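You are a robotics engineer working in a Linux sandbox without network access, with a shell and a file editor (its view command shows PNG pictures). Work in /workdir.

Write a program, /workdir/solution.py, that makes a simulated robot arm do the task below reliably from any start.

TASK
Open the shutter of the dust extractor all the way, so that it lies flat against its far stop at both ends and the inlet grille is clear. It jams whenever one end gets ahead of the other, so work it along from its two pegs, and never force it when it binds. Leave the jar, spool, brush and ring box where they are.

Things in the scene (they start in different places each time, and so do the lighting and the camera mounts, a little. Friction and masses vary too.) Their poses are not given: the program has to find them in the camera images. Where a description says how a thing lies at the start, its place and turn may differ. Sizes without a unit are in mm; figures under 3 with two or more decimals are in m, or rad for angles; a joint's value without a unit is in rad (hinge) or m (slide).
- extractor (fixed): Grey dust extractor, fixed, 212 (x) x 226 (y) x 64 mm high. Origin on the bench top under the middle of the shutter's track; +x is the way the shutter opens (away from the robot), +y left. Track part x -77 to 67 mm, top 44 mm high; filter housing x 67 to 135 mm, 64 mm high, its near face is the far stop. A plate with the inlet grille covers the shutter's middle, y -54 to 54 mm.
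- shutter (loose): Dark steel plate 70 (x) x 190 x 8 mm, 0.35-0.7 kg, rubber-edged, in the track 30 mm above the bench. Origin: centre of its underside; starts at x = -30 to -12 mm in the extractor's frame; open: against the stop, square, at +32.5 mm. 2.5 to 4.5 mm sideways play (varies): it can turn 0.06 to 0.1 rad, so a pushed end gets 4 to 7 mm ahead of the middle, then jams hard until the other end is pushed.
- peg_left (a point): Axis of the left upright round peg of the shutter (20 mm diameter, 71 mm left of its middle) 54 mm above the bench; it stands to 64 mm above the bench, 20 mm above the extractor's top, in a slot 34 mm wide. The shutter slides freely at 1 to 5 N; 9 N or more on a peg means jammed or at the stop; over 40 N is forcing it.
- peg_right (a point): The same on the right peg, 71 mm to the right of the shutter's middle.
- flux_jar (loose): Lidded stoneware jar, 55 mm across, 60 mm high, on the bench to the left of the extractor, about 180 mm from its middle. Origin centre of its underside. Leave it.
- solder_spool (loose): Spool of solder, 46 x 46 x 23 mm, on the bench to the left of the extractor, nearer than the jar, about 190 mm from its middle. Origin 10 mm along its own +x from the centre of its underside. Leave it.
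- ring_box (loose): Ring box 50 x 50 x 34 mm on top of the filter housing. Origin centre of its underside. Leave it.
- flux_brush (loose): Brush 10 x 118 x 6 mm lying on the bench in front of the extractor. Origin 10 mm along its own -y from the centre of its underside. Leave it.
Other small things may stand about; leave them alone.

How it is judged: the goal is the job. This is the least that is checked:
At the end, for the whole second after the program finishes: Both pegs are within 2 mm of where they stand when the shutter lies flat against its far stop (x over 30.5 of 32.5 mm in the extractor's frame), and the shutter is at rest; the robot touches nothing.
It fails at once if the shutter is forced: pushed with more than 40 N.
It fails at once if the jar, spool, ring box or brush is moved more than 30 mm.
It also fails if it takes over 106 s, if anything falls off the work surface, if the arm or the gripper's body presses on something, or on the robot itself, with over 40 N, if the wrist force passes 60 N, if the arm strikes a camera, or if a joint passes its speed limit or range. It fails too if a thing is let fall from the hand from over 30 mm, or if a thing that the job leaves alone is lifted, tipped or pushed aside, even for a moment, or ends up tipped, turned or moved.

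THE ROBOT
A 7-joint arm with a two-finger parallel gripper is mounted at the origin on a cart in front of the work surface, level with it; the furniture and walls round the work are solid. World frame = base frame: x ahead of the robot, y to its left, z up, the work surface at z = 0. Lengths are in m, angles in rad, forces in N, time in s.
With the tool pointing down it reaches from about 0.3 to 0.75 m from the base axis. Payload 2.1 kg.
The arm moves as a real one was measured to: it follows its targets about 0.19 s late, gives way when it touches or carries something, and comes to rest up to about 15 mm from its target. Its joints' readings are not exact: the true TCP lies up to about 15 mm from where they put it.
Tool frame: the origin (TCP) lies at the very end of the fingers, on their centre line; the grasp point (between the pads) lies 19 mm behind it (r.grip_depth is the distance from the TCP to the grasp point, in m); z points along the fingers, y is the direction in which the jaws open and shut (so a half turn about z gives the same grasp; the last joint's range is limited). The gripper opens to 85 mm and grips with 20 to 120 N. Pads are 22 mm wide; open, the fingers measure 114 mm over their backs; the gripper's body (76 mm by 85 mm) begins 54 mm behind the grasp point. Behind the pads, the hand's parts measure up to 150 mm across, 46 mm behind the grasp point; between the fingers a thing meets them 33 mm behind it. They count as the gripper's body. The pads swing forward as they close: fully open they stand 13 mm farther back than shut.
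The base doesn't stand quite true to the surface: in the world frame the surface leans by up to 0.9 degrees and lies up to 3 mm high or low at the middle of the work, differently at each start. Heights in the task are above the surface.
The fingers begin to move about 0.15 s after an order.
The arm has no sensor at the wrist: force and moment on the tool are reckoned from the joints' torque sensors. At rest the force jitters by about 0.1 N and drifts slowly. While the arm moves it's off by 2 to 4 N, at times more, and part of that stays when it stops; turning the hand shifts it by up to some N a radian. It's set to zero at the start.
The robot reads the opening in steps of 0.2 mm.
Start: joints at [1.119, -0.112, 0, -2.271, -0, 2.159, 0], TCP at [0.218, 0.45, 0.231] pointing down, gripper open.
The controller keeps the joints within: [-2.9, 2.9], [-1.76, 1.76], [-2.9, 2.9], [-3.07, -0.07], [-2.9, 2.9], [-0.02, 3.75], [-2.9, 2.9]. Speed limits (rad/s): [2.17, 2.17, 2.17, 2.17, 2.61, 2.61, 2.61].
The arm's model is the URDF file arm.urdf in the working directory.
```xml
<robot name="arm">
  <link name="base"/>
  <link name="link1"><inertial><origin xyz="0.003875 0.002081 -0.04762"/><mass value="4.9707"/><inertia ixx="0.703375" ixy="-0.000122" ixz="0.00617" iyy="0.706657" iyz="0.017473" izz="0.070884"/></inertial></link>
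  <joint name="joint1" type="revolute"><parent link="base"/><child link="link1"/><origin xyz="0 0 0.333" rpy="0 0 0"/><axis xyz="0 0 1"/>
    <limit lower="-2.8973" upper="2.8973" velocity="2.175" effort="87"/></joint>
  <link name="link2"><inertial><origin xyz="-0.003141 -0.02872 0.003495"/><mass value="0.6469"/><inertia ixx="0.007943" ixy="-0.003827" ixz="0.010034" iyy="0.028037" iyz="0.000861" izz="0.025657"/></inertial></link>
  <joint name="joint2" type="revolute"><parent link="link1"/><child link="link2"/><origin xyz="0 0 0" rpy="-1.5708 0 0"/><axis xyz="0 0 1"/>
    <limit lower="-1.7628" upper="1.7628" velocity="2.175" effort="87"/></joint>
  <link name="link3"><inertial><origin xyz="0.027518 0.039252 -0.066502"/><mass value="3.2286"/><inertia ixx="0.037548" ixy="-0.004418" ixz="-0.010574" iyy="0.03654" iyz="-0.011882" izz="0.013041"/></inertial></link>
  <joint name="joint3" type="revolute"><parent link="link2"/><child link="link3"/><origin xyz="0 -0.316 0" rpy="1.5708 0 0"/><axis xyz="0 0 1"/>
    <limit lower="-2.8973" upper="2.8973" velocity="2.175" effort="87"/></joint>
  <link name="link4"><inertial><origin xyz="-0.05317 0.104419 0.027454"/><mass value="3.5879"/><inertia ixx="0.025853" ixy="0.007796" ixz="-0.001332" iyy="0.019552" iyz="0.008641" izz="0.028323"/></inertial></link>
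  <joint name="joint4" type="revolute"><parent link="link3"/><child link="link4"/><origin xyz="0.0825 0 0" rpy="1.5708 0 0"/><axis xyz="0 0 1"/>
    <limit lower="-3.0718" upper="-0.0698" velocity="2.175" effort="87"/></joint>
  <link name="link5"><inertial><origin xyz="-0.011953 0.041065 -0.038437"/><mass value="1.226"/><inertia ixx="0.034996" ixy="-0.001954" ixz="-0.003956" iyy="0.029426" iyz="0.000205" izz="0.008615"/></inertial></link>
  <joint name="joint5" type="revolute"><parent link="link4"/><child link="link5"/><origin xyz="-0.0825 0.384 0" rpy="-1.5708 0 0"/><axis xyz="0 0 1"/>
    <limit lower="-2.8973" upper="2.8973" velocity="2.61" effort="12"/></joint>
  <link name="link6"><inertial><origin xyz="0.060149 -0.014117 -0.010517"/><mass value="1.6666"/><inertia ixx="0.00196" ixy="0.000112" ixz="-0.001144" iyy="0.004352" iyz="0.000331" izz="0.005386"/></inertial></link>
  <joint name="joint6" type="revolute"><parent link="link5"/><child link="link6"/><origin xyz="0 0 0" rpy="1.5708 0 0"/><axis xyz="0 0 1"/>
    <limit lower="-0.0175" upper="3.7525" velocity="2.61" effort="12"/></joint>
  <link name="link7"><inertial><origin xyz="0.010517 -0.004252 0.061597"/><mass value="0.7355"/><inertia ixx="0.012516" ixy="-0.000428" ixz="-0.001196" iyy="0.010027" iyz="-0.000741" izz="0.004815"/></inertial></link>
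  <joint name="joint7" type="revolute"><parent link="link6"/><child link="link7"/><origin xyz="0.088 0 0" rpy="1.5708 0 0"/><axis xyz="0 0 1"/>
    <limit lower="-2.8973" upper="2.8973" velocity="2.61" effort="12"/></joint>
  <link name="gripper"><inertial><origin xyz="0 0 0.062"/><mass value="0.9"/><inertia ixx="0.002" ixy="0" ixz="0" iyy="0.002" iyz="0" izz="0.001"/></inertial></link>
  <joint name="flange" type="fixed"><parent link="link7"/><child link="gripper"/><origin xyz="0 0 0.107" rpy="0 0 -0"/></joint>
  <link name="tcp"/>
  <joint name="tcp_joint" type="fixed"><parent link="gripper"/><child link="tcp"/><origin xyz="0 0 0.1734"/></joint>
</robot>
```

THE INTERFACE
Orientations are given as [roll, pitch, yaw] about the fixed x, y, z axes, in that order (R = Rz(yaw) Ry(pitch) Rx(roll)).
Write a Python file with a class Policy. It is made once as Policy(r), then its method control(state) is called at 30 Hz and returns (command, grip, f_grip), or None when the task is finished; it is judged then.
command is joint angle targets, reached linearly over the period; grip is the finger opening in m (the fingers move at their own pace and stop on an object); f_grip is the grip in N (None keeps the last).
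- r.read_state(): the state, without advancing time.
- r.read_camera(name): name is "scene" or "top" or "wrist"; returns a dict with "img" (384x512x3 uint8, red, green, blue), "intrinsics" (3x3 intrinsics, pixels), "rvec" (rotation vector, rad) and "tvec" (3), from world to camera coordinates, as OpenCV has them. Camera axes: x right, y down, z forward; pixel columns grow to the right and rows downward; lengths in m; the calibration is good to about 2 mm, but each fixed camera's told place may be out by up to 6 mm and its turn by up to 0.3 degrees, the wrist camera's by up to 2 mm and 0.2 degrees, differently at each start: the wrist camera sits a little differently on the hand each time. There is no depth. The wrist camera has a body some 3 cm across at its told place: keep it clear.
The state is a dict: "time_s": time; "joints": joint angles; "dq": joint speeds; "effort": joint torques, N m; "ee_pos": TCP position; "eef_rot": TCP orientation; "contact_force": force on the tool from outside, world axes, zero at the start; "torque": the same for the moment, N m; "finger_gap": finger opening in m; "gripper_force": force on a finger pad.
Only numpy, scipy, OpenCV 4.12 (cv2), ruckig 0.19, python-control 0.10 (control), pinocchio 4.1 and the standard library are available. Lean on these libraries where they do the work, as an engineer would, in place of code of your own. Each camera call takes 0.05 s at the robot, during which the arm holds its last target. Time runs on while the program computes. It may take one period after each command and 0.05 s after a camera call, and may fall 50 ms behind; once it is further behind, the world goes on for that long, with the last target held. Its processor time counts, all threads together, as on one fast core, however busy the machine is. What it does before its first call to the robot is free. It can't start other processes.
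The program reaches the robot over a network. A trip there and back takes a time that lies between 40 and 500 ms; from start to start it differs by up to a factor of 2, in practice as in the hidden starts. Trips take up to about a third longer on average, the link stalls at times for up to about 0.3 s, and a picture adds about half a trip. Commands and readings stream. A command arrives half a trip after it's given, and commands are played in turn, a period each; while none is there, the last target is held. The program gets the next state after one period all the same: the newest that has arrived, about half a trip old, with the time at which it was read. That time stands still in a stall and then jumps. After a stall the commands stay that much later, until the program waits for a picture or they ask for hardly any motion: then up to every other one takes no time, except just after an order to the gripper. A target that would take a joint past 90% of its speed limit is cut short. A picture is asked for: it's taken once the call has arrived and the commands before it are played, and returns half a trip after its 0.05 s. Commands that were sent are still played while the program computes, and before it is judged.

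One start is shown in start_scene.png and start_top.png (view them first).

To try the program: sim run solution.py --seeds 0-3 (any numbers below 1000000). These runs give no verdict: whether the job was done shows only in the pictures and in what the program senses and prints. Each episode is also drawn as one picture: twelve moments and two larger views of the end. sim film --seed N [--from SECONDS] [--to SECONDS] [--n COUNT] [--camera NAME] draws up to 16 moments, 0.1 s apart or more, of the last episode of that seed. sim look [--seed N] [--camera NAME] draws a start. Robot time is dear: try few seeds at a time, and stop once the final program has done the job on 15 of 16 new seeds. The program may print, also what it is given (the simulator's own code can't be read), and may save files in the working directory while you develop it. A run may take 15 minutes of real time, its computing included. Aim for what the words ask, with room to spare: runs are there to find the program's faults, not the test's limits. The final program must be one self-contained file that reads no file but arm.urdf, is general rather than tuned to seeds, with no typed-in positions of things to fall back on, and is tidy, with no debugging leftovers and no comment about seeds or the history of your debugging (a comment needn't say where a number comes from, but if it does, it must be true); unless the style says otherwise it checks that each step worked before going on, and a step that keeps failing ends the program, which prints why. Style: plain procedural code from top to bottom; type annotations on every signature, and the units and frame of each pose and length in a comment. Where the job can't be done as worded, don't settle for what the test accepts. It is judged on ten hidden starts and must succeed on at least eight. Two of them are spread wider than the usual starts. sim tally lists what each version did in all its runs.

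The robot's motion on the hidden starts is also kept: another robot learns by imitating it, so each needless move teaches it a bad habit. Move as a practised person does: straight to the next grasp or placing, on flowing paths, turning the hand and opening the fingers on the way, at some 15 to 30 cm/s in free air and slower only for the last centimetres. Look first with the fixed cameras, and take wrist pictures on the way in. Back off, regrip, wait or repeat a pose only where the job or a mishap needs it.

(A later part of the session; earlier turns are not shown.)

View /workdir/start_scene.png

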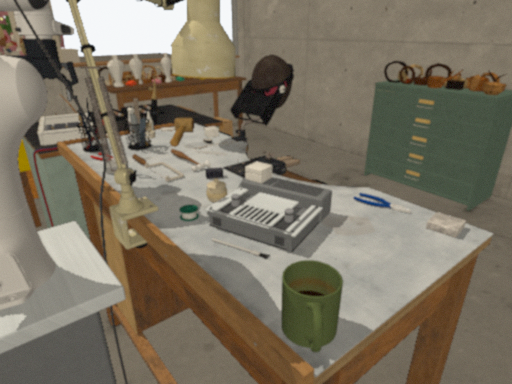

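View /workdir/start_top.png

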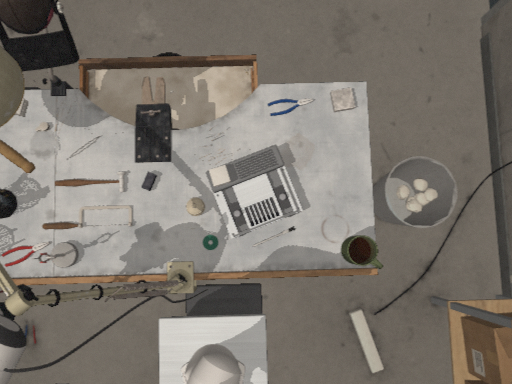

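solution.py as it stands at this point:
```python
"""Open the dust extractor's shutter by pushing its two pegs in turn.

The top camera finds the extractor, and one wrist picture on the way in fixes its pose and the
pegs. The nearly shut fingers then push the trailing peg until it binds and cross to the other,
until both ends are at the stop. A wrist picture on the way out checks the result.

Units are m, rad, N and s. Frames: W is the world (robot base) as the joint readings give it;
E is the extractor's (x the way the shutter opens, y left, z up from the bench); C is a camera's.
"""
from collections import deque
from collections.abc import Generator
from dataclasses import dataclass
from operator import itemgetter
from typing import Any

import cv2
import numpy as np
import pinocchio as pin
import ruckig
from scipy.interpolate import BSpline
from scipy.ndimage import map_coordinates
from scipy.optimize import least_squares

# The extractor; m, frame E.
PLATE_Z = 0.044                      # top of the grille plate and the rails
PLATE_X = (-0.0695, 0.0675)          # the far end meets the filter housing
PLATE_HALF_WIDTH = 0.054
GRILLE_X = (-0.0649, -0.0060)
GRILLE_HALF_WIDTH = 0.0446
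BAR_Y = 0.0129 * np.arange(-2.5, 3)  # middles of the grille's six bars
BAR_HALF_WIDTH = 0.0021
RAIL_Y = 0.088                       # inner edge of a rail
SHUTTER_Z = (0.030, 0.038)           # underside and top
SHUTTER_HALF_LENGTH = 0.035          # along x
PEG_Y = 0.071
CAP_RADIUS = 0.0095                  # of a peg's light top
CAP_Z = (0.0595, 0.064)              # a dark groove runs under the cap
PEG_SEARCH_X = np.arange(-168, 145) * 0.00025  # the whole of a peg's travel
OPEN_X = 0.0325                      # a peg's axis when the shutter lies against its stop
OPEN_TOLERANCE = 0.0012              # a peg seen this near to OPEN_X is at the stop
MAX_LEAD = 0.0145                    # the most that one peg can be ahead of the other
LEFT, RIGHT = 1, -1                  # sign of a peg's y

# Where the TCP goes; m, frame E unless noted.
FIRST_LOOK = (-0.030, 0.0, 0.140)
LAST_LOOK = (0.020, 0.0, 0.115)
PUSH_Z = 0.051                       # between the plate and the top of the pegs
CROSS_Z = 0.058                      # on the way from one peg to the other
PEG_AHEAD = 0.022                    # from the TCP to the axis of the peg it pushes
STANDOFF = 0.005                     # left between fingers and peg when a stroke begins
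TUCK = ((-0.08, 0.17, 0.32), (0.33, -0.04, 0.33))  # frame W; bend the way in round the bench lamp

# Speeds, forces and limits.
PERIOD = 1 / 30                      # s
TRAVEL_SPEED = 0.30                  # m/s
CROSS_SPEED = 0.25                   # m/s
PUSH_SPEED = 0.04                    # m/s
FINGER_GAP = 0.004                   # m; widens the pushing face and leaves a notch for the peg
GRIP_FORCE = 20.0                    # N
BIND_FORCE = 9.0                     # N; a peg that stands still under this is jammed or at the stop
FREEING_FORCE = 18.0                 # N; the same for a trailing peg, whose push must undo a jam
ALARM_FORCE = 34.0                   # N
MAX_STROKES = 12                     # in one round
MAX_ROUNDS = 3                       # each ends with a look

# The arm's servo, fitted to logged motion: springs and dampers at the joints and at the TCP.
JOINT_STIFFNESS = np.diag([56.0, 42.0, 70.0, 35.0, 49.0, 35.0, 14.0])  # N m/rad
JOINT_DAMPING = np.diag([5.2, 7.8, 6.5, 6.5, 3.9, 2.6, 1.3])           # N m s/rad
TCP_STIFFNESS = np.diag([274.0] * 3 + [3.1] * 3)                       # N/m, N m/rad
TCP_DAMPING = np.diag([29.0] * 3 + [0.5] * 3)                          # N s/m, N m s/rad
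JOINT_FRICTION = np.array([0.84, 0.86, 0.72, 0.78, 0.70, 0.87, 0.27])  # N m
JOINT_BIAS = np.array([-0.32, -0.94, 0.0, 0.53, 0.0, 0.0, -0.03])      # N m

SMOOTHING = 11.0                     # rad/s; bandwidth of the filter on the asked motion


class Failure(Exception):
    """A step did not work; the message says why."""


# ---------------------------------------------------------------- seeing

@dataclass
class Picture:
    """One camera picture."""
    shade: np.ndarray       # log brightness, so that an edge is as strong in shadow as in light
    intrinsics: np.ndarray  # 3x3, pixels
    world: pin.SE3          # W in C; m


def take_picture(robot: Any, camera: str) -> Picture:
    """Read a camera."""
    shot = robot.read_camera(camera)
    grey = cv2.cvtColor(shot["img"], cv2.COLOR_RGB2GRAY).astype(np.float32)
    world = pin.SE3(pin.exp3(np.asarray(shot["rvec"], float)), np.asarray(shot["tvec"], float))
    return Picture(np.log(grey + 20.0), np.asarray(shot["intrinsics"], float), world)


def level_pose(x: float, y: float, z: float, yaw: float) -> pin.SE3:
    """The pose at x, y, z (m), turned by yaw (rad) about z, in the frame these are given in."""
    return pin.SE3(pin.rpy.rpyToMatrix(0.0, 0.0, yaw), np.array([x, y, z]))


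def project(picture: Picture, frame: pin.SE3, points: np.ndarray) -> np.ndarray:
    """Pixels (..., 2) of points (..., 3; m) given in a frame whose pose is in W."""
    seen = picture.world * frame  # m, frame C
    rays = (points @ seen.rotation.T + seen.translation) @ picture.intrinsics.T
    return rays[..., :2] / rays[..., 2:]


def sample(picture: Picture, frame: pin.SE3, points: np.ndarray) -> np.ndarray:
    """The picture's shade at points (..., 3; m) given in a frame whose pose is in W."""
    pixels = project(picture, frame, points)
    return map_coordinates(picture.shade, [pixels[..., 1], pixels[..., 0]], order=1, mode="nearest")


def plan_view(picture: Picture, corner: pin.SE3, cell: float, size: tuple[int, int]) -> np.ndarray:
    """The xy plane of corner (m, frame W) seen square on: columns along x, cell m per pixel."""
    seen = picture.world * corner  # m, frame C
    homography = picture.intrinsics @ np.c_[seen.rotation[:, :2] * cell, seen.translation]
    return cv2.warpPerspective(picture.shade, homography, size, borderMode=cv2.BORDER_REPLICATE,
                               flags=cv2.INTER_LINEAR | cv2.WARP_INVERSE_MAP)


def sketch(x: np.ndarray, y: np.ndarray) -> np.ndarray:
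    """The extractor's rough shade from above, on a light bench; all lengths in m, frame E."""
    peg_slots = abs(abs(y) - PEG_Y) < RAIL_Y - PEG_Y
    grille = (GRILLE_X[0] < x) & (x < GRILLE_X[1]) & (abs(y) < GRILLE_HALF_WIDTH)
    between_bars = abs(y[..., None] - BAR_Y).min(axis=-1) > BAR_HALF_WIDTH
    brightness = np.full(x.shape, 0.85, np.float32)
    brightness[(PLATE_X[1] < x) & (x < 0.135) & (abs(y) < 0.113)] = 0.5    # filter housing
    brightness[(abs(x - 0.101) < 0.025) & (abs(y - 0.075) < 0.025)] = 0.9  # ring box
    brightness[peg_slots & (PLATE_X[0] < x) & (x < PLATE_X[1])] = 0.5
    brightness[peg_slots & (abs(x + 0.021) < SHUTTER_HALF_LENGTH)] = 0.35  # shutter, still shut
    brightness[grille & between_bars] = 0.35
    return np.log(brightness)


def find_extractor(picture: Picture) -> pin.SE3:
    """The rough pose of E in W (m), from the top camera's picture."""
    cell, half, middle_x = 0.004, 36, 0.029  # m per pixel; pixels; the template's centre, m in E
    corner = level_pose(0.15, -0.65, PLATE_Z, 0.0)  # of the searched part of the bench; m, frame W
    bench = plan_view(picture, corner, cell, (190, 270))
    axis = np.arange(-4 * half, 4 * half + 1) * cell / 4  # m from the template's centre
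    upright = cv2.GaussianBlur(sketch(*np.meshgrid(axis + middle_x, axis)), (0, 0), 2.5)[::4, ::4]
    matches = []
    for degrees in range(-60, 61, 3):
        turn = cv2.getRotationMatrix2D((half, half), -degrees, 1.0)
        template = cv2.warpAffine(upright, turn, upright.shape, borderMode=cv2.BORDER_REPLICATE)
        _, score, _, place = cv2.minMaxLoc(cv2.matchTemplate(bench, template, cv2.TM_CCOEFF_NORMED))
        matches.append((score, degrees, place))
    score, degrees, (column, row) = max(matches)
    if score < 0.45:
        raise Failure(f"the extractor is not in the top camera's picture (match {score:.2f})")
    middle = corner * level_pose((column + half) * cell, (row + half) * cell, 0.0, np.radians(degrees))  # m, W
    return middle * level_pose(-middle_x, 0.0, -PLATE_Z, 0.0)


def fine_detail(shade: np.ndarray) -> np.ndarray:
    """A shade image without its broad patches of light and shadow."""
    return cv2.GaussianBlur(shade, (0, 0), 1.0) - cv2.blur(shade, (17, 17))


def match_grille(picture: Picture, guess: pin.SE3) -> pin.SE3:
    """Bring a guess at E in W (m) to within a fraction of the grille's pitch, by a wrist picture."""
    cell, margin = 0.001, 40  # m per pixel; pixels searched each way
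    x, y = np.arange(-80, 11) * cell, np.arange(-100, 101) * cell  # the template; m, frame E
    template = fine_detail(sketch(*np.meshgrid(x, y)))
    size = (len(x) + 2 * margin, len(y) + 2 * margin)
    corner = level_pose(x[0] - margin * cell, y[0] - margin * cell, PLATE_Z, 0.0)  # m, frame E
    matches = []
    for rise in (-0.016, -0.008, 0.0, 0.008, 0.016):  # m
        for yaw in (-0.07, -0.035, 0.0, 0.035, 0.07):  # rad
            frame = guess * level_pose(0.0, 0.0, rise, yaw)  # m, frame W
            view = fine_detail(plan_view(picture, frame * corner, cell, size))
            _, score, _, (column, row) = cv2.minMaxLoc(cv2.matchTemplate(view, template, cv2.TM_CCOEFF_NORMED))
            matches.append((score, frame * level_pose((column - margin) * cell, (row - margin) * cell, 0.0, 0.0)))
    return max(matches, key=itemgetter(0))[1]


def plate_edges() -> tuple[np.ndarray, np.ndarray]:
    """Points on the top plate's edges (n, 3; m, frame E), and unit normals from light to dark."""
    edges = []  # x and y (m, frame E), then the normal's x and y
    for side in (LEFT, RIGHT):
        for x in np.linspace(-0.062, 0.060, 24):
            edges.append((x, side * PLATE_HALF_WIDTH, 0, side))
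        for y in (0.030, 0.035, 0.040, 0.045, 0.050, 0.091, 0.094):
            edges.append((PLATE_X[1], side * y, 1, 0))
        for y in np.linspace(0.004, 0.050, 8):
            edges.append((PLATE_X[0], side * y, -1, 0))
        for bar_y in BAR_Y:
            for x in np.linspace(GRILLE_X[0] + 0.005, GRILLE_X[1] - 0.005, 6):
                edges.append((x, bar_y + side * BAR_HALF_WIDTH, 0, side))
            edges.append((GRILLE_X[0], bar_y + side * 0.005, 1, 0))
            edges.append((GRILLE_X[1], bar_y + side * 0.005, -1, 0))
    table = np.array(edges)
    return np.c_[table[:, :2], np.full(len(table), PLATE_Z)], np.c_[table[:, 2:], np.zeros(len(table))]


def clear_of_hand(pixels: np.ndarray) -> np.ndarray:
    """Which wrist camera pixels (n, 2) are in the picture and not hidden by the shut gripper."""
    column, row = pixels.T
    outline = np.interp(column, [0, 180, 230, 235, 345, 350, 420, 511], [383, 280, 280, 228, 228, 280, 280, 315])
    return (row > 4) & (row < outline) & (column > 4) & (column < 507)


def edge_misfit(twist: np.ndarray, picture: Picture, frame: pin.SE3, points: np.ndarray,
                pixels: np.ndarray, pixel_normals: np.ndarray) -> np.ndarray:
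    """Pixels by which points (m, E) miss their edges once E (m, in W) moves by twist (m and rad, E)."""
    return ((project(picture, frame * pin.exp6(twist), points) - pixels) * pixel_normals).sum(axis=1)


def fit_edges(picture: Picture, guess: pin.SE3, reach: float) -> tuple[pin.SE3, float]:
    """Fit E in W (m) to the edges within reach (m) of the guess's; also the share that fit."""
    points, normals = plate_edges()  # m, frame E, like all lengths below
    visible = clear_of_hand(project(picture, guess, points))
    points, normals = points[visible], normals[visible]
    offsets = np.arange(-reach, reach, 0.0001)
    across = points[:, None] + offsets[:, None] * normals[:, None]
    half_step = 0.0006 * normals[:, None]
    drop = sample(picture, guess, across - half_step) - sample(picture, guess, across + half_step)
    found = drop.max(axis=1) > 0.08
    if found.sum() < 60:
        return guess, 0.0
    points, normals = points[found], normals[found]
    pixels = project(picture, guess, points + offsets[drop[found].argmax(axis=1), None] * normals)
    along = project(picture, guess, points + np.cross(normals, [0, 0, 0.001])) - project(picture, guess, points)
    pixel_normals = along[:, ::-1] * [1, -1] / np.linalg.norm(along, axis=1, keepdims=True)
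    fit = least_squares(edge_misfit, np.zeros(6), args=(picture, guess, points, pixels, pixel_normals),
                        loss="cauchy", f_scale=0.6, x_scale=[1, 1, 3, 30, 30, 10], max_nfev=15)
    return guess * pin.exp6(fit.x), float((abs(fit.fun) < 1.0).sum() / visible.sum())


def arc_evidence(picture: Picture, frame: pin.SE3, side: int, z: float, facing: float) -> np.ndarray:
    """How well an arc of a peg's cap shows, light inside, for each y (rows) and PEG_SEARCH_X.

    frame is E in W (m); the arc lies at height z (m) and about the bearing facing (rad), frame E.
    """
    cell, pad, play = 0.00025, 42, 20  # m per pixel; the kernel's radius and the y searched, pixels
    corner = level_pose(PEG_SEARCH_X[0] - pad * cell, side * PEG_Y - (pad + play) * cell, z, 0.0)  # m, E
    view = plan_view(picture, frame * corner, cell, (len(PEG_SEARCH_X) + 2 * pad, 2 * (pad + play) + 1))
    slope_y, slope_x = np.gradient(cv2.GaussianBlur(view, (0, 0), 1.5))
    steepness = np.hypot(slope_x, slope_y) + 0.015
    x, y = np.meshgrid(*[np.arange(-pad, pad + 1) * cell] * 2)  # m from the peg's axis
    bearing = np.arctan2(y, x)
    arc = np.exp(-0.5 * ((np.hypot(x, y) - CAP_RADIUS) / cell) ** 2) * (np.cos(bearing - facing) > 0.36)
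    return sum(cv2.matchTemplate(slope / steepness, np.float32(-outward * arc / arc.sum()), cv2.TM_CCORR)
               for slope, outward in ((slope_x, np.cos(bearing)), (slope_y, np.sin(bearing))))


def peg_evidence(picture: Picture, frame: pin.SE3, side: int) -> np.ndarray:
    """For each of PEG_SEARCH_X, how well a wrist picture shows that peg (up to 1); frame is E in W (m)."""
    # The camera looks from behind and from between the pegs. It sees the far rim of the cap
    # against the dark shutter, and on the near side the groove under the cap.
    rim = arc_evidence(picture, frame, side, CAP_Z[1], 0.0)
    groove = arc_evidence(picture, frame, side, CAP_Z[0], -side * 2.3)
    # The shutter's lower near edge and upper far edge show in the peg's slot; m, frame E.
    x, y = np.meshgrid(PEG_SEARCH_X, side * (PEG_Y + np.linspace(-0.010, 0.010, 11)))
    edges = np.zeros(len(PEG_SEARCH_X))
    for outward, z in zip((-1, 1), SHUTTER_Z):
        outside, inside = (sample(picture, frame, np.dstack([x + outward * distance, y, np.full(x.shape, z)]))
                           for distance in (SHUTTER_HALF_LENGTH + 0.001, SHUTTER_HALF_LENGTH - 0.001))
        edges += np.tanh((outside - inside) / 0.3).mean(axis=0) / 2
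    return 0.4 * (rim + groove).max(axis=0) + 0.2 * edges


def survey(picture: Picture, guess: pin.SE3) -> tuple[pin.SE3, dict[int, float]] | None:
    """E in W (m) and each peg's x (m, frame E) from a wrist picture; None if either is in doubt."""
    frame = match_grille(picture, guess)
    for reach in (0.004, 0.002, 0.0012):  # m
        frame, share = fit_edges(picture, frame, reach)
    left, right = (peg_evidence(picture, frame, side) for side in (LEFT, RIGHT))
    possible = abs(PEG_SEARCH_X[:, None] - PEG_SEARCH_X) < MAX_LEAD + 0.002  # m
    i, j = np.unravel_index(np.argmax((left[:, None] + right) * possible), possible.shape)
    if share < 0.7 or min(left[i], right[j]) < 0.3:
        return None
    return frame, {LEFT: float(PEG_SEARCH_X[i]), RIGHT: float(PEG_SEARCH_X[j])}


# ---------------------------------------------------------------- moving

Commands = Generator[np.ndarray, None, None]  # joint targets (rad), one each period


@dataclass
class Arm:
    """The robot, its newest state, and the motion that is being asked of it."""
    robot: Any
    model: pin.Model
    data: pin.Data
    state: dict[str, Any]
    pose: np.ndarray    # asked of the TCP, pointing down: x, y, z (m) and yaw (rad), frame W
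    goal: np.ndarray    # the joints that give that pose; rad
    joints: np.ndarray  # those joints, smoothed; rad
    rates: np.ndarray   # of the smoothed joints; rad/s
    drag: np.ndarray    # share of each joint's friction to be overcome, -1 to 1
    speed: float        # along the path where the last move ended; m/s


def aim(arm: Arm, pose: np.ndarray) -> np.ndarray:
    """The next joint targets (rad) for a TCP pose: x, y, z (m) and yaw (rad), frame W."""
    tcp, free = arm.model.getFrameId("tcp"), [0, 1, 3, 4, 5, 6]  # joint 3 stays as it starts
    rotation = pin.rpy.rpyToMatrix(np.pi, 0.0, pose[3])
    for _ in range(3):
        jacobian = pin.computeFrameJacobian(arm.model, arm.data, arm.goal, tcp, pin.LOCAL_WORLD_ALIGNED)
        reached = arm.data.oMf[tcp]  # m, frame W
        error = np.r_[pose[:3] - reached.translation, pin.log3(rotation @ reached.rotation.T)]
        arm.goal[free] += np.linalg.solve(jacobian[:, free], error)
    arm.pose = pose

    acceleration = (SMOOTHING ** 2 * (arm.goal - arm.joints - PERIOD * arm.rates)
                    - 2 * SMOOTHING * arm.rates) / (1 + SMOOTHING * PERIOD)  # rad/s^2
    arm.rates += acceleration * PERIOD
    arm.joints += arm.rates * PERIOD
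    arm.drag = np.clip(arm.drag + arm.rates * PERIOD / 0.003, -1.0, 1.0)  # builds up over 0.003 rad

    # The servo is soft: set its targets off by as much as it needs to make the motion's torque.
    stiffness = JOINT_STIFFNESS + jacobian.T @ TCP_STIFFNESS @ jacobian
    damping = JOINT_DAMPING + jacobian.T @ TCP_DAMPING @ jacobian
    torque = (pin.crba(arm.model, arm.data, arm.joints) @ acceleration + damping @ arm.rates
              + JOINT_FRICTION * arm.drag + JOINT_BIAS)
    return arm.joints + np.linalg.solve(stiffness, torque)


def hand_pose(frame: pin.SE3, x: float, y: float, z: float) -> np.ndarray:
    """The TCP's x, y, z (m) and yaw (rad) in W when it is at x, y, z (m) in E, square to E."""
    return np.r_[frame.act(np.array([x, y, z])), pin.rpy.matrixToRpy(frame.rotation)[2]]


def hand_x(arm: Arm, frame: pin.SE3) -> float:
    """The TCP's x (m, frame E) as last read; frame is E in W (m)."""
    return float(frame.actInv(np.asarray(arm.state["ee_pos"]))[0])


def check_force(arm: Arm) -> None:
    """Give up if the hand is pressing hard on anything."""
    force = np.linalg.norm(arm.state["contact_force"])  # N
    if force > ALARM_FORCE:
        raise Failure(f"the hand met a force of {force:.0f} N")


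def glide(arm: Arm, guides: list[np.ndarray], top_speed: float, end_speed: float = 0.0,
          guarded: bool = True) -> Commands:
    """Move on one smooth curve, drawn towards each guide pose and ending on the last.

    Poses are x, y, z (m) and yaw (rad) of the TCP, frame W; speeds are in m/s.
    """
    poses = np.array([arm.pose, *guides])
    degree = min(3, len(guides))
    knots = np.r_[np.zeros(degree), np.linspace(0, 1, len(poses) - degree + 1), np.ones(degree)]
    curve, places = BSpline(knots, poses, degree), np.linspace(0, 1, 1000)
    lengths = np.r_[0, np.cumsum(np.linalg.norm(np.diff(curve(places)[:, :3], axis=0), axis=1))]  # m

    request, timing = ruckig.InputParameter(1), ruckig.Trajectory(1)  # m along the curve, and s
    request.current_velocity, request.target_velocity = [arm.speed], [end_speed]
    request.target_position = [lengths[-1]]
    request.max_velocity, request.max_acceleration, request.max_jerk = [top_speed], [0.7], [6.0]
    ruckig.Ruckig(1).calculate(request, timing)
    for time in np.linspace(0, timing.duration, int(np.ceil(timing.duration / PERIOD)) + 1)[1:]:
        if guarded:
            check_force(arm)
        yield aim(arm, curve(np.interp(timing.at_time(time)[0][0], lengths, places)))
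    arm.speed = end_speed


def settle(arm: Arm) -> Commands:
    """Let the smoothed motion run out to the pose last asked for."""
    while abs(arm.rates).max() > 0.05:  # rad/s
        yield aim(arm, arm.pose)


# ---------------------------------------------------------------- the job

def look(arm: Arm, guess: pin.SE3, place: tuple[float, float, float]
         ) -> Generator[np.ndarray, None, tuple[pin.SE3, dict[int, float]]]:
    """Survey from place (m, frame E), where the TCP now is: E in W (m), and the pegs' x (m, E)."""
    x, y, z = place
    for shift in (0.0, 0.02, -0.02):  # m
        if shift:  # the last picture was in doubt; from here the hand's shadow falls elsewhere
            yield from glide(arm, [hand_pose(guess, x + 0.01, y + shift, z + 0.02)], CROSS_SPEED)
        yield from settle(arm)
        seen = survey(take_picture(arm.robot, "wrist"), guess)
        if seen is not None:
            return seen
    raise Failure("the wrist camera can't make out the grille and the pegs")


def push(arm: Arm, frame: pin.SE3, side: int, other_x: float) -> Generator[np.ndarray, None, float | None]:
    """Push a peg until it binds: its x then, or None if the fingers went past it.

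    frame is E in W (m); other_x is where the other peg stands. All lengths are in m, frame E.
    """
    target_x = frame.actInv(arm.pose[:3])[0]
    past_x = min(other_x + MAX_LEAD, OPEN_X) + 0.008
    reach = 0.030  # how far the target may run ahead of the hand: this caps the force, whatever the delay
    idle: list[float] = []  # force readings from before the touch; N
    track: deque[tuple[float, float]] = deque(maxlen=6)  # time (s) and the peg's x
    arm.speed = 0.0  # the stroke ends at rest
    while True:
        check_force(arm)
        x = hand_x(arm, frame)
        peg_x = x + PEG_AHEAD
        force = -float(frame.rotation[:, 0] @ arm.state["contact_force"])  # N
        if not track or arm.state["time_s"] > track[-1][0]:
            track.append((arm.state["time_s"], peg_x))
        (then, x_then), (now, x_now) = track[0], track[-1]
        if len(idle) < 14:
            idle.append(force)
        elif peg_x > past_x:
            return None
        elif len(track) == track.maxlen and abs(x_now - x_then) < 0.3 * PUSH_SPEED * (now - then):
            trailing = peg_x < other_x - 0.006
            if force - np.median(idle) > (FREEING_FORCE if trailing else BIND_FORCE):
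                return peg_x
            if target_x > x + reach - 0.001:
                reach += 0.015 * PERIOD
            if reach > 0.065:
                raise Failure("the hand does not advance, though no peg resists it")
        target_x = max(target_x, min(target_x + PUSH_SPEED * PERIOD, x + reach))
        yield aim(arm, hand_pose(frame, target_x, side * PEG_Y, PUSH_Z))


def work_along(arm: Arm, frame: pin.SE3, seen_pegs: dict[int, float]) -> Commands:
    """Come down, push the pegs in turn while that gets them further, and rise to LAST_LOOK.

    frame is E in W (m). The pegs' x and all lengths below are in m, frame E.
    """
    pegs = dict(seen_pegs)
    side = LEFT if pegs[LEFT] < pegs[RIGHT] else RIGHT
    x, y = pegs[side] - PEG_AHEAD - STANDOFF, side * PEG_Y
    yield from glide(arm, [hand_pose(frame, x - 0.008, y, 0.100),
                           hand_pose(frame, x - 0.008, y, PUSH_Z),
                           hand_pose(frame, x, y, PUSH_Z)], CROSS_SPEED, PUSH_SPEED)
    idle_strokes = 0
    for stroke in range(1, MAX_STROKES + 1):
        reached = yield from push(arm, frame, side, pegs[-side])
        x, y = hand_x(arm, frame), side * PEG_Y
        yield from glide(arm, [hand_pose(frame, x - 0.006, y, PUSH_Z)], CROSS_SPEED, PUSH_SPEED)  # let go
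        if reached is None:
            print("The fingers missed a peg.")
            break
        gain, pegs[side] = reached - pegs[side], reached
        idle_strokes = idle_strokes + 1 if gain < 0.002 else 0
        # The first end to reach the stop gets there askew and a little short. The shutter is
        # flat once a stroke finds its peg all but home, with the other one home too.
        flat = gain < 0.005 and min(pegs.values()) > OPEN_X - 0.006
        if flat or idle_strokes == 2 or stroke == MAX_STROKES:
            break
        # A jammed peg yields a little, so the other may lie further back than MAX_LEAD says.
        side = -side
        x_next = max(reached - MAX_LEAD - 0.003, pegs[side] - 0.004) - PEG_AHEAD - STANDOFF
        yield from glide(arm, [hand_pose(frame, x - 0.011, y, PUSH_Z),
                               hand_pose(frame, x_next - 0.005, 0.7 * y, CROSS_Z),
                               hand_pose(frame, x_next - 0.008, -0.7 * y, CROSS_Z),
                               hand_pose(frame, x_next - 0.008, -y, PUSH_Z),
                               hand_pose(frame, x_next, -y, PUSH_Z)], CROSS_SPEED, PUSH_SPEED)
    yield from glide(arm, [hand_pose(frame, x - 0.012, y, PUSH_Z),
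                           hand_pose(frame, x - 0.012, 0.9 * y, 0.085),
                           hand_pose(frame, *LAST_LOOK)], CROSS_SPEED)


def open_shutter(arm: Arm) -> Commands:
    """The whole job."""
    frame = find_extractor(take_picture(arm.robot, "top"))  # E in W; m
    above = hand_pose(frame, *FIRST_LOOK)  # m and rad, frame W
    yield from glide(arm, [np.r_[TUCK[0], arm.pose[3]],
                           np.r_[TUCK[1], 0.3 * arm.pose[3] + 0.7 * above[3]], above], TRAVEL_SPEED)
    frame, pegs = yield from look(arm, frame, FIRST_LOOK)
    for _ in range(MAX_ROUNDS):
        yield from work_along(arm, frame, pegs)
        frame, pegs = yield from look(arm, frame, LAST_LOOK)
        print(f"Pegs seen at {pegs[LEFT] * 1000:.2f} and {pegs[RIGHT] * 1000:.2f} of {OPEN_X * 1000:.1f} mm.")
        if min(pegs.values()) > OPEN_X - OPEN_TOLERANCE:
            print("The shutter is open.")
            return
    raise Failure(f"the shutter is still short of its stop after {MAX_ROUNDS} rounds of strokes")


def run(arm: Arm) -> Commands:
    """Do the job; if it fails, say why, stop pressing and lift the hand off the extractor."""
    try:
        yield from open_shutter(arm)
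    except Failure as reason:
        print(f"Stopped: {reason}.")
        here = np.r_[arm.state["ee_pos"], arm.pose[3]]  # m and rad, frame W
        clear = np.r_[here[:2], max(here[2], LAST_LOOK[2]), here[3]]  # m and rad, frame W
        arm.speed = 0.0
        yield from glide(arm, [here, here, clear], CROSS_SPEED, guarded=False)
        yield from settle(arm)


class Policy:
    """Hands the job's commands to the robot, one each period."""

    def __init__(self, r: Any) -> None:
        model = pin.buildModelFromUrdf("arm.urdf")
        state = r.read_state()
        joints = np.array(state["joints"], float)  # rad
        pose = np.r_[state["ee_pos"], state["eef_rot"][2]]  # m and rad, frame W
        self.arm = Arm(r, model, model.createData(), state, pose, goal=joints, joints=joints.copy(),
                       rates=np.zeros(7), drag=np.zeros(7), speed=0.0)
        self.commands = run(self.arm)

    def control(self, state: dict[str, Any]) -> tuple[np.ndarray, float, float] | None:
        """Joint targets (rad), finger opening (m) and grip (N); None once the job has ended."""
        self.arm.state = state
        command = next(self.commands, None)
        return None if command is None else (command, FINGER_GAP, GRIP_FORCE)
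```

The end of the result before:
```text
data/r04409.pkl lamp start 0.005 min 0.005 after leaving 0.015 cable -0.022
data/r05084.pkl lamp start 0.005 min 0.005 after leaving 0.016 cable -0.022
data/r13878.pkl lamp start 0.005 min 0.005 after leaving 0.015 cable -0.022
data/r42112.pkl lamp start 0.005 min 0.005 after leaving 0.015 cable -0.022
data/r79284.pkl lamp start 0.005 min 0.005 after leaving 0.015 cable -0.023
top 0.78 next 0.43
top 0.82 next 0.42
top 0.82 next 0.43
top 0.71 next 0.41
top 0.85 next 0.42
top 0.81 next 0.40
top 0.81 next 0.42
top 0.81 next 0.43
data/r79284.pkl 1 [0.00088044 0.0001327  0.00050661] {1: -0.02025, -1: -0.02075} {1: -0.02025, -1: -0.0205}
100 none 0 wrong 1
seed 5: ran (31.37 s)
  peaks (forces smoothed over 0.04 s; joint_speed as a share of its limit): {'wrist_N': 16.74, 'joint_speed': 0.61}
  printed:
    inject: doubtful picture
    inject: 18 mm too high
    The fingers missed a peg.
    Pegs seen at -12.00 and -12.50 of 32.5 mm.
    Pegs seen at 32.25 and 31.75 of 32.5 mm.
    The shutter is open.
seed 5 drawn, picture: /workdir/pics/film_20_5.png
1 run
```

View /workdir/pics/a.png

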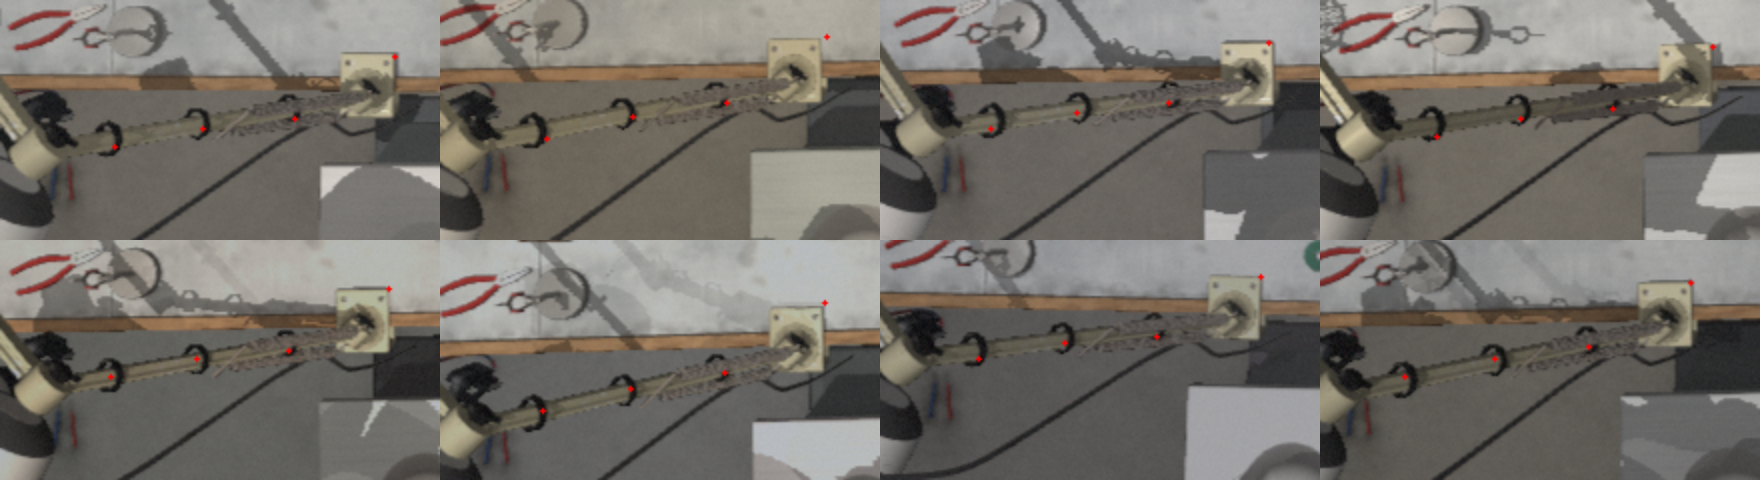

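```bash
cd /workdir; sed -i 's/if score < 0.45:/if score < 0.5:/' solution.py; sim run solution.py --seeds 100-107
```

```text
seed 100: ran (25.62 s)
  peaks (forces smoothed over 0.04 s; joint_speed as a share of its limit): {'wrist_N': 15.21, 'joint_speed': 0.63}
  printed:
    Pegs seen at 32.25 and 32.25 of 32.5 mm.
    The shutter is open.
seed 101: ran (29.88 s)
  peaks (forces smoothed over 0.04 s; joint_speed as a share of its limit): {'wrist_N': 16.37, 'joint_speed': 0.64}
  printed:
    Pegs seen at 32.25 and 32.75 of 32.5 mm.
    The shutter is open.
seed 102: ran (26.79 s)
  peaks (forces smoothed over 0.04 s; joint_speed as a share of its limit): {'wrist_N': 16.63, 'joint_speed': 0.65}
  printed:
    Pegs seen at 32.25 and 32.50 of 32.5 mm.
    The shutter is open.
seed 103: ran (30.29 s)
  peaks (forces smoothed over 0.04 s; joint_speed as a share of its limit): {'wrist_N': 15.5, 'joint_speed': 0.68}
  printed:
    Pegs seen at 32.00 and 32.25 of 32.5 mm.
    The shutter is open.
seed 104: ran (31.26 s)
  peaks (forces smoothed over 0.04 s; joint_speed as a share of its limit): {'wrist_N': 16.62, 'joint_speed': 0.64}
  printed:
    Pegs seen at 31.00 and 32.25 of 32.5 mm.
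    Pegs seen at 32.50 and 32.00 of 32.5 mm.
    The shutter is open.
seed 105: ran (27.68 s)
  peaks (forces smoothed over 0.04 s; joint_speed as a share of its limit): {'wrist_N': 16.54, 'joint_speed': 0.62}
  printed:
    Pegs seen at 32.00 and 32.00 of 32.5 mm.
    The shutter is open.
seed 106: ran (33.1 s)
  peaks (forces smoothed over 0.04 s; joint_speed as a share of its limit): {'wrist_N': 15.84, 'joint_speed': 0.65}
  printed:
    Pegs seen at 32.25 and 32.25 of 32.5 mm.
    The shutter is open.
seed 107: ran (28.37 s)
  peaks (forces smoothed over 0.04 s; joint_speed as a share of its limit): {'wrist_N': 15.59, 'joint_speed': 0.65}
  printed:
    Pegs seen at 32.00 and 32.25 of 32.5 mm.
    The shutter is open.
seed 100 drawn, picture: /workdir/pics/film_28_100.png
seed 101 drawn, picture: /workdir/pics/film_28_101.png
seed 102 drawn, picture: /workdir/pics/film_28_102.png
seed 103 drawn, picture: /workdir/pics/film_28_103.png
seed 104 drawn, picture: /workdir/pics/film_28_104.png
seed 105 drawn, picture: /workdir/pics/film_28_105.png
seed 106 drawn, picture: /workdir/pics/film_28_106.png
seed 107 drawn, picture: /workdir/pics/film_28_107.png
8 run
```

```bash
cd /workdir; sim run solution.py --seeds 108-115 | grep -v drawn; sim tally; python3 - <<'E'
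import cv2,glob,numpy as np
I=[cv2.resize(cv2.imread(glob.glob(f'pics/film_*_{s}.png')[0])[675:,:600],(500,375),interpolation=cv2.INTER_AREA) for s in range(100,116)]
cv2.imwrite('pics/a.png',np.vstack([np.hstack(I[i:i+4]) for i in range(0,16,4)]))
E
sim film --seed 115 --from 0.5 --to 8 --n 16
```

View /workdir/pics/a.png

```text
seed 108: ran (30.52 s)
  peaks (forces smoothed over 0.04 s; joint_speed as a share of its limit): {'wrist_N': 17.09, 'joint_speed': 0.67}
  printed:
    Pegs seen at 31.75 and 32.25 of 32.5 mm.
    The shutter is open.
seed 109: ran (30.38 s)
  peaks (forces smoothed over 0.04 s; joint_speed as a share of its limit): {'wrist_N': 17.47, 'joint_speed': 0.64}
  printed:
    Pegs seen at 32.00 and 32.25 of 32.5 mm.
    The shutter is open.
seed 110: ran (37.56 s)
  peaks (forces smoothed over 0.04 s; joint_speed as a share of its limit): {'wrist_N': 15.65, 'joint_speed': 0.68}
  printed:
    Pegs seen at 31.25 and 32.00 of 32.5 mm.
    Pegs seen at 32.00 and 32.00 of 32.5 mm.
    The shutter is open.
seed 111: ran (28.25 s)
  peaks (forces smoothed over 0.04 s; joint_speed as a share of its limit): {'wrist_N': 15.82, 'joint_speed': 0.65}
  printed:
    Pegs seen at 32.25 and 32.50 of 32.5 mm.
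    The shutter is open.
seed 112: ran (26.91 s)
  peaks (forces smoothed over 0.04 s; joint_speed as a share of its limit): {'wrist_N': 17.6, 'joint_speed': 0.62}
  printed:
    Pegs seen at 32.00 and 32.25 of 32.5 mm.
    The shutter is open.
seed 113: ran (33.13 s)
  peaks (forces smoothed over 0.04 s; joint_speed as a share of its limit): {'wrist_N': 17.73, 'joint_speed': 0.63}
  printed:
    Pegs seen at 30.75 and 32.00 of 32.5 mm.
    Pegs seen at 32.00 and 31.75 of 32.5 mm.
    The shutter is open.
seed 114: ran (35.71 s)
  peaks (forces smoothed over 0.04 s; joint_speed as a share of its limit): {'wrist_N': 16.17, 'joint_speed': 0.6}
  printed:
    Pegs seen at 30.50 and 32.00 of 32.5 mm.
    Pegs seen at 32.25 and 31.75 of 32.5 mm.
    The shutter is open.
seed 115: ran (29.15 s)
  peaks (forces smoothed over 0.04 s; joint_speed as a share of its limit): {'wrist_N': 15.92, 'joint_speed': 0.65}
  printed:
    Pegs seen at 31.75 and 32.25 of 32.5 mm.
    The shutter is open.
8 run
version 1, dev/cap.py: 8 runs, on seeds 0-7; peak wrist force 0 N, highest fall 0 mm, largest shift of a thing to be left alone 0 mm
version 2, dev/run.py: 2 runs, on seeds 0-1; peak wrist force 1 N, highest fall 0 mm, largest shift of a thing to be left alone 0 mm
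version 3, dev/run.py: 2 runs, on seeds 0-1; peak wrist force 17 N, highest fall 0 mm, largest shift of a thing to be left alone 0 mm
version 4, dev/run.py: 3 runs, on seeds 0-2; peak wrist force 15 N, highest fall 0 mm, largest shift of a thing to be left alone 0 mm
version 5, dev/run.py: 4 runs, on seeds 1-4; peak wrist force 18 N, highest fall 0 mm, largest shift of a thing to be left alone 0 mm
version 6, dev/run.py: 1 runs, on seeds 5; peak wrist force 17 N, highest fall 0 mm, largest shift of a thing to be left alone 0 mm
version 7, solution.py as it stands: 16 runs, on seeds 100-115; peak wrist force 18 N, highest fall 0 mm, largest shift of a thing to be left alone 0 mm
picture: /workdir/pics/part_1_115.png
```

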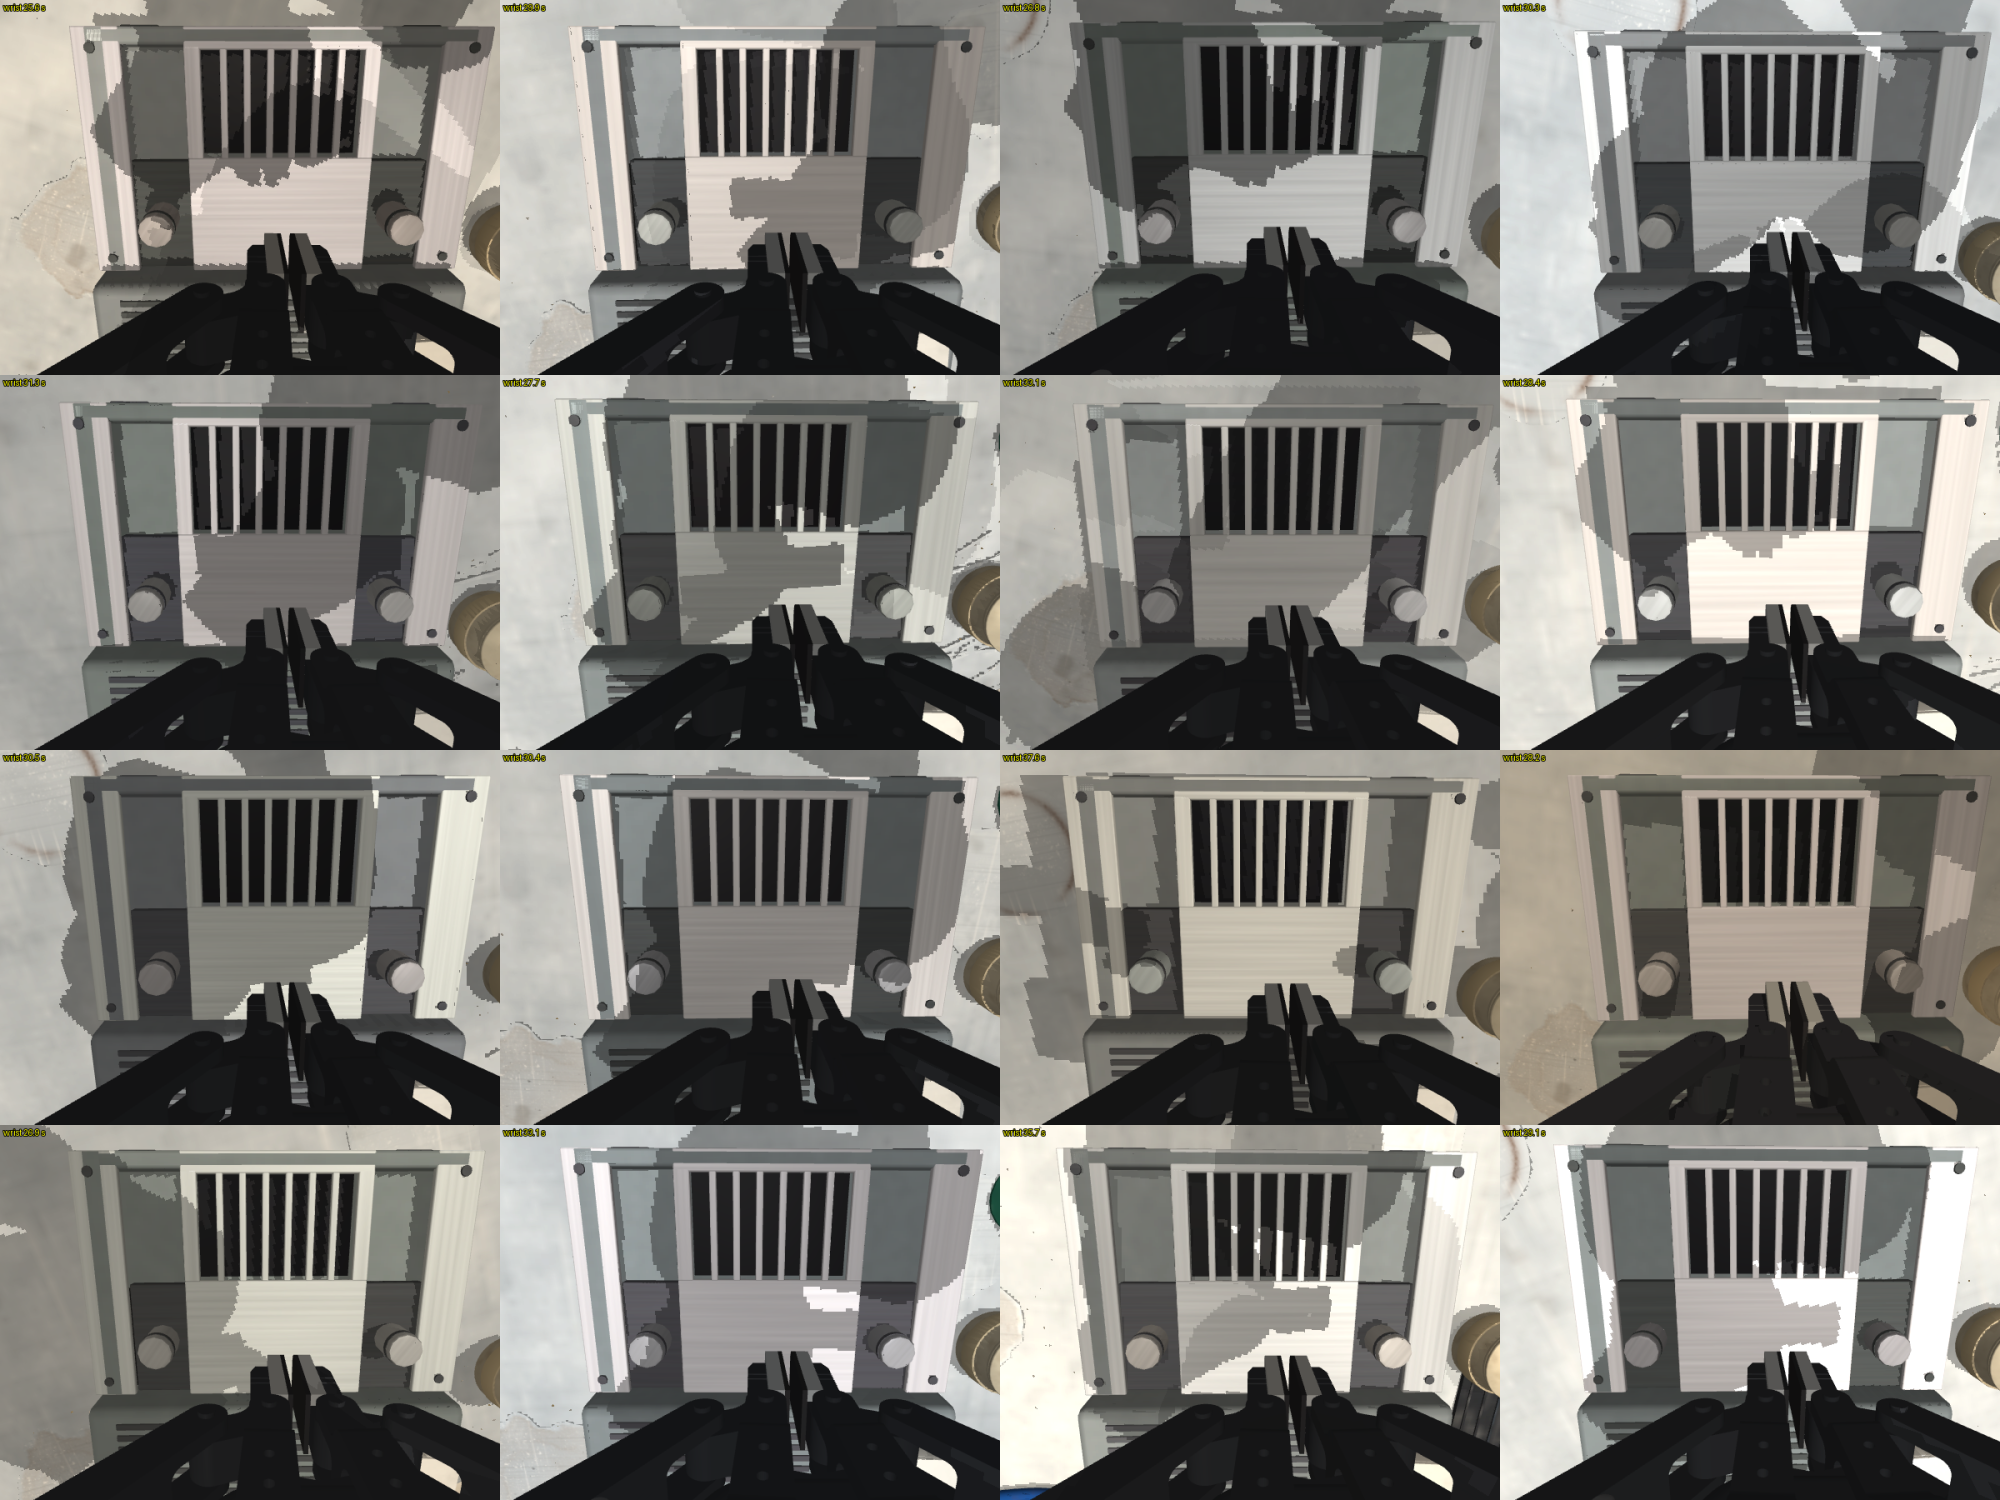

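View /workdir/pics/part_1_115.png

```bash
cd /workdir; grep -nE "DBG|tag|seed|open\(|lambda" solution.py; rm -rf __pycache__; wc -l solution.py; sim tally | tail -1
```

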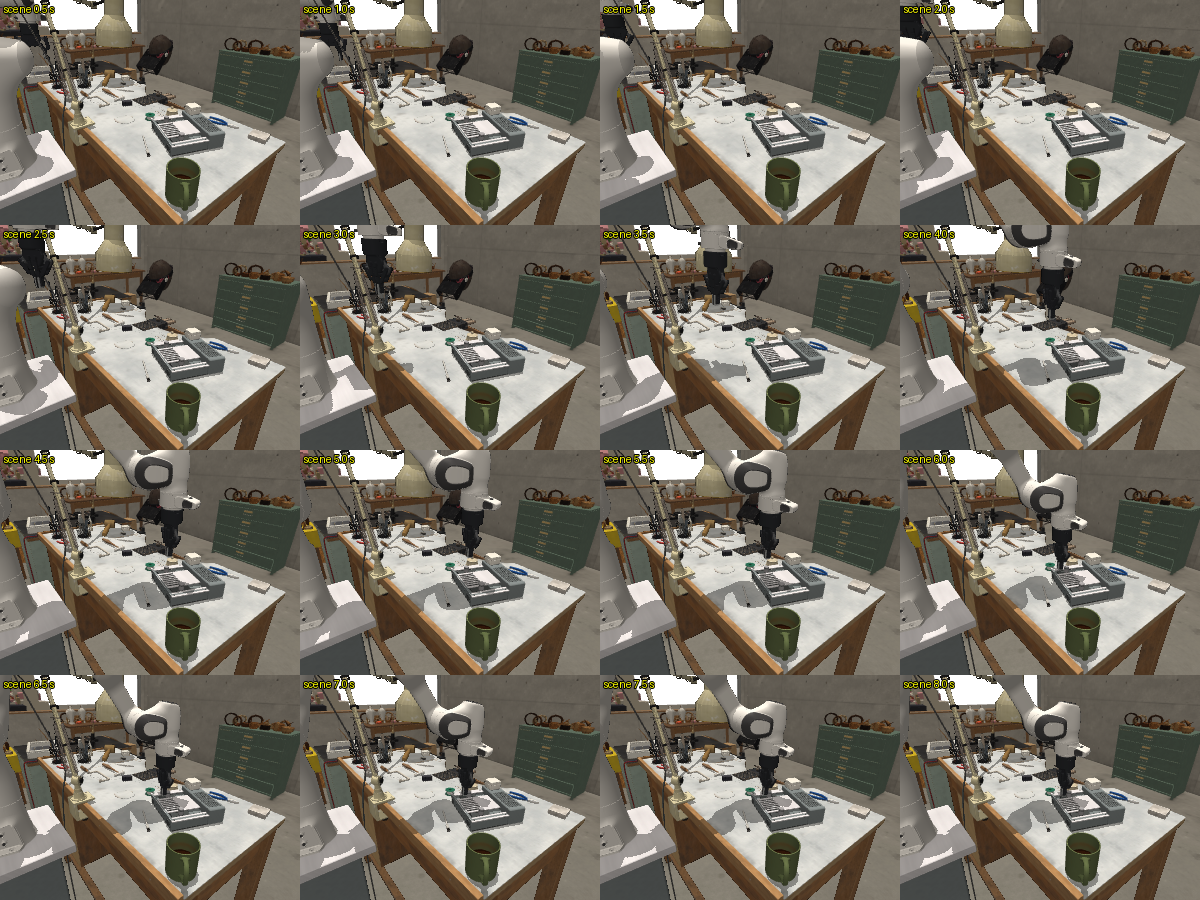

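```text
508 solution.py
version 7, solution.py as it stands: 16 runs, on seeds 100-115; peak wrist force 18 N, highest fall 0 mm, largest shift of a thing to be left alone 0 mm
```

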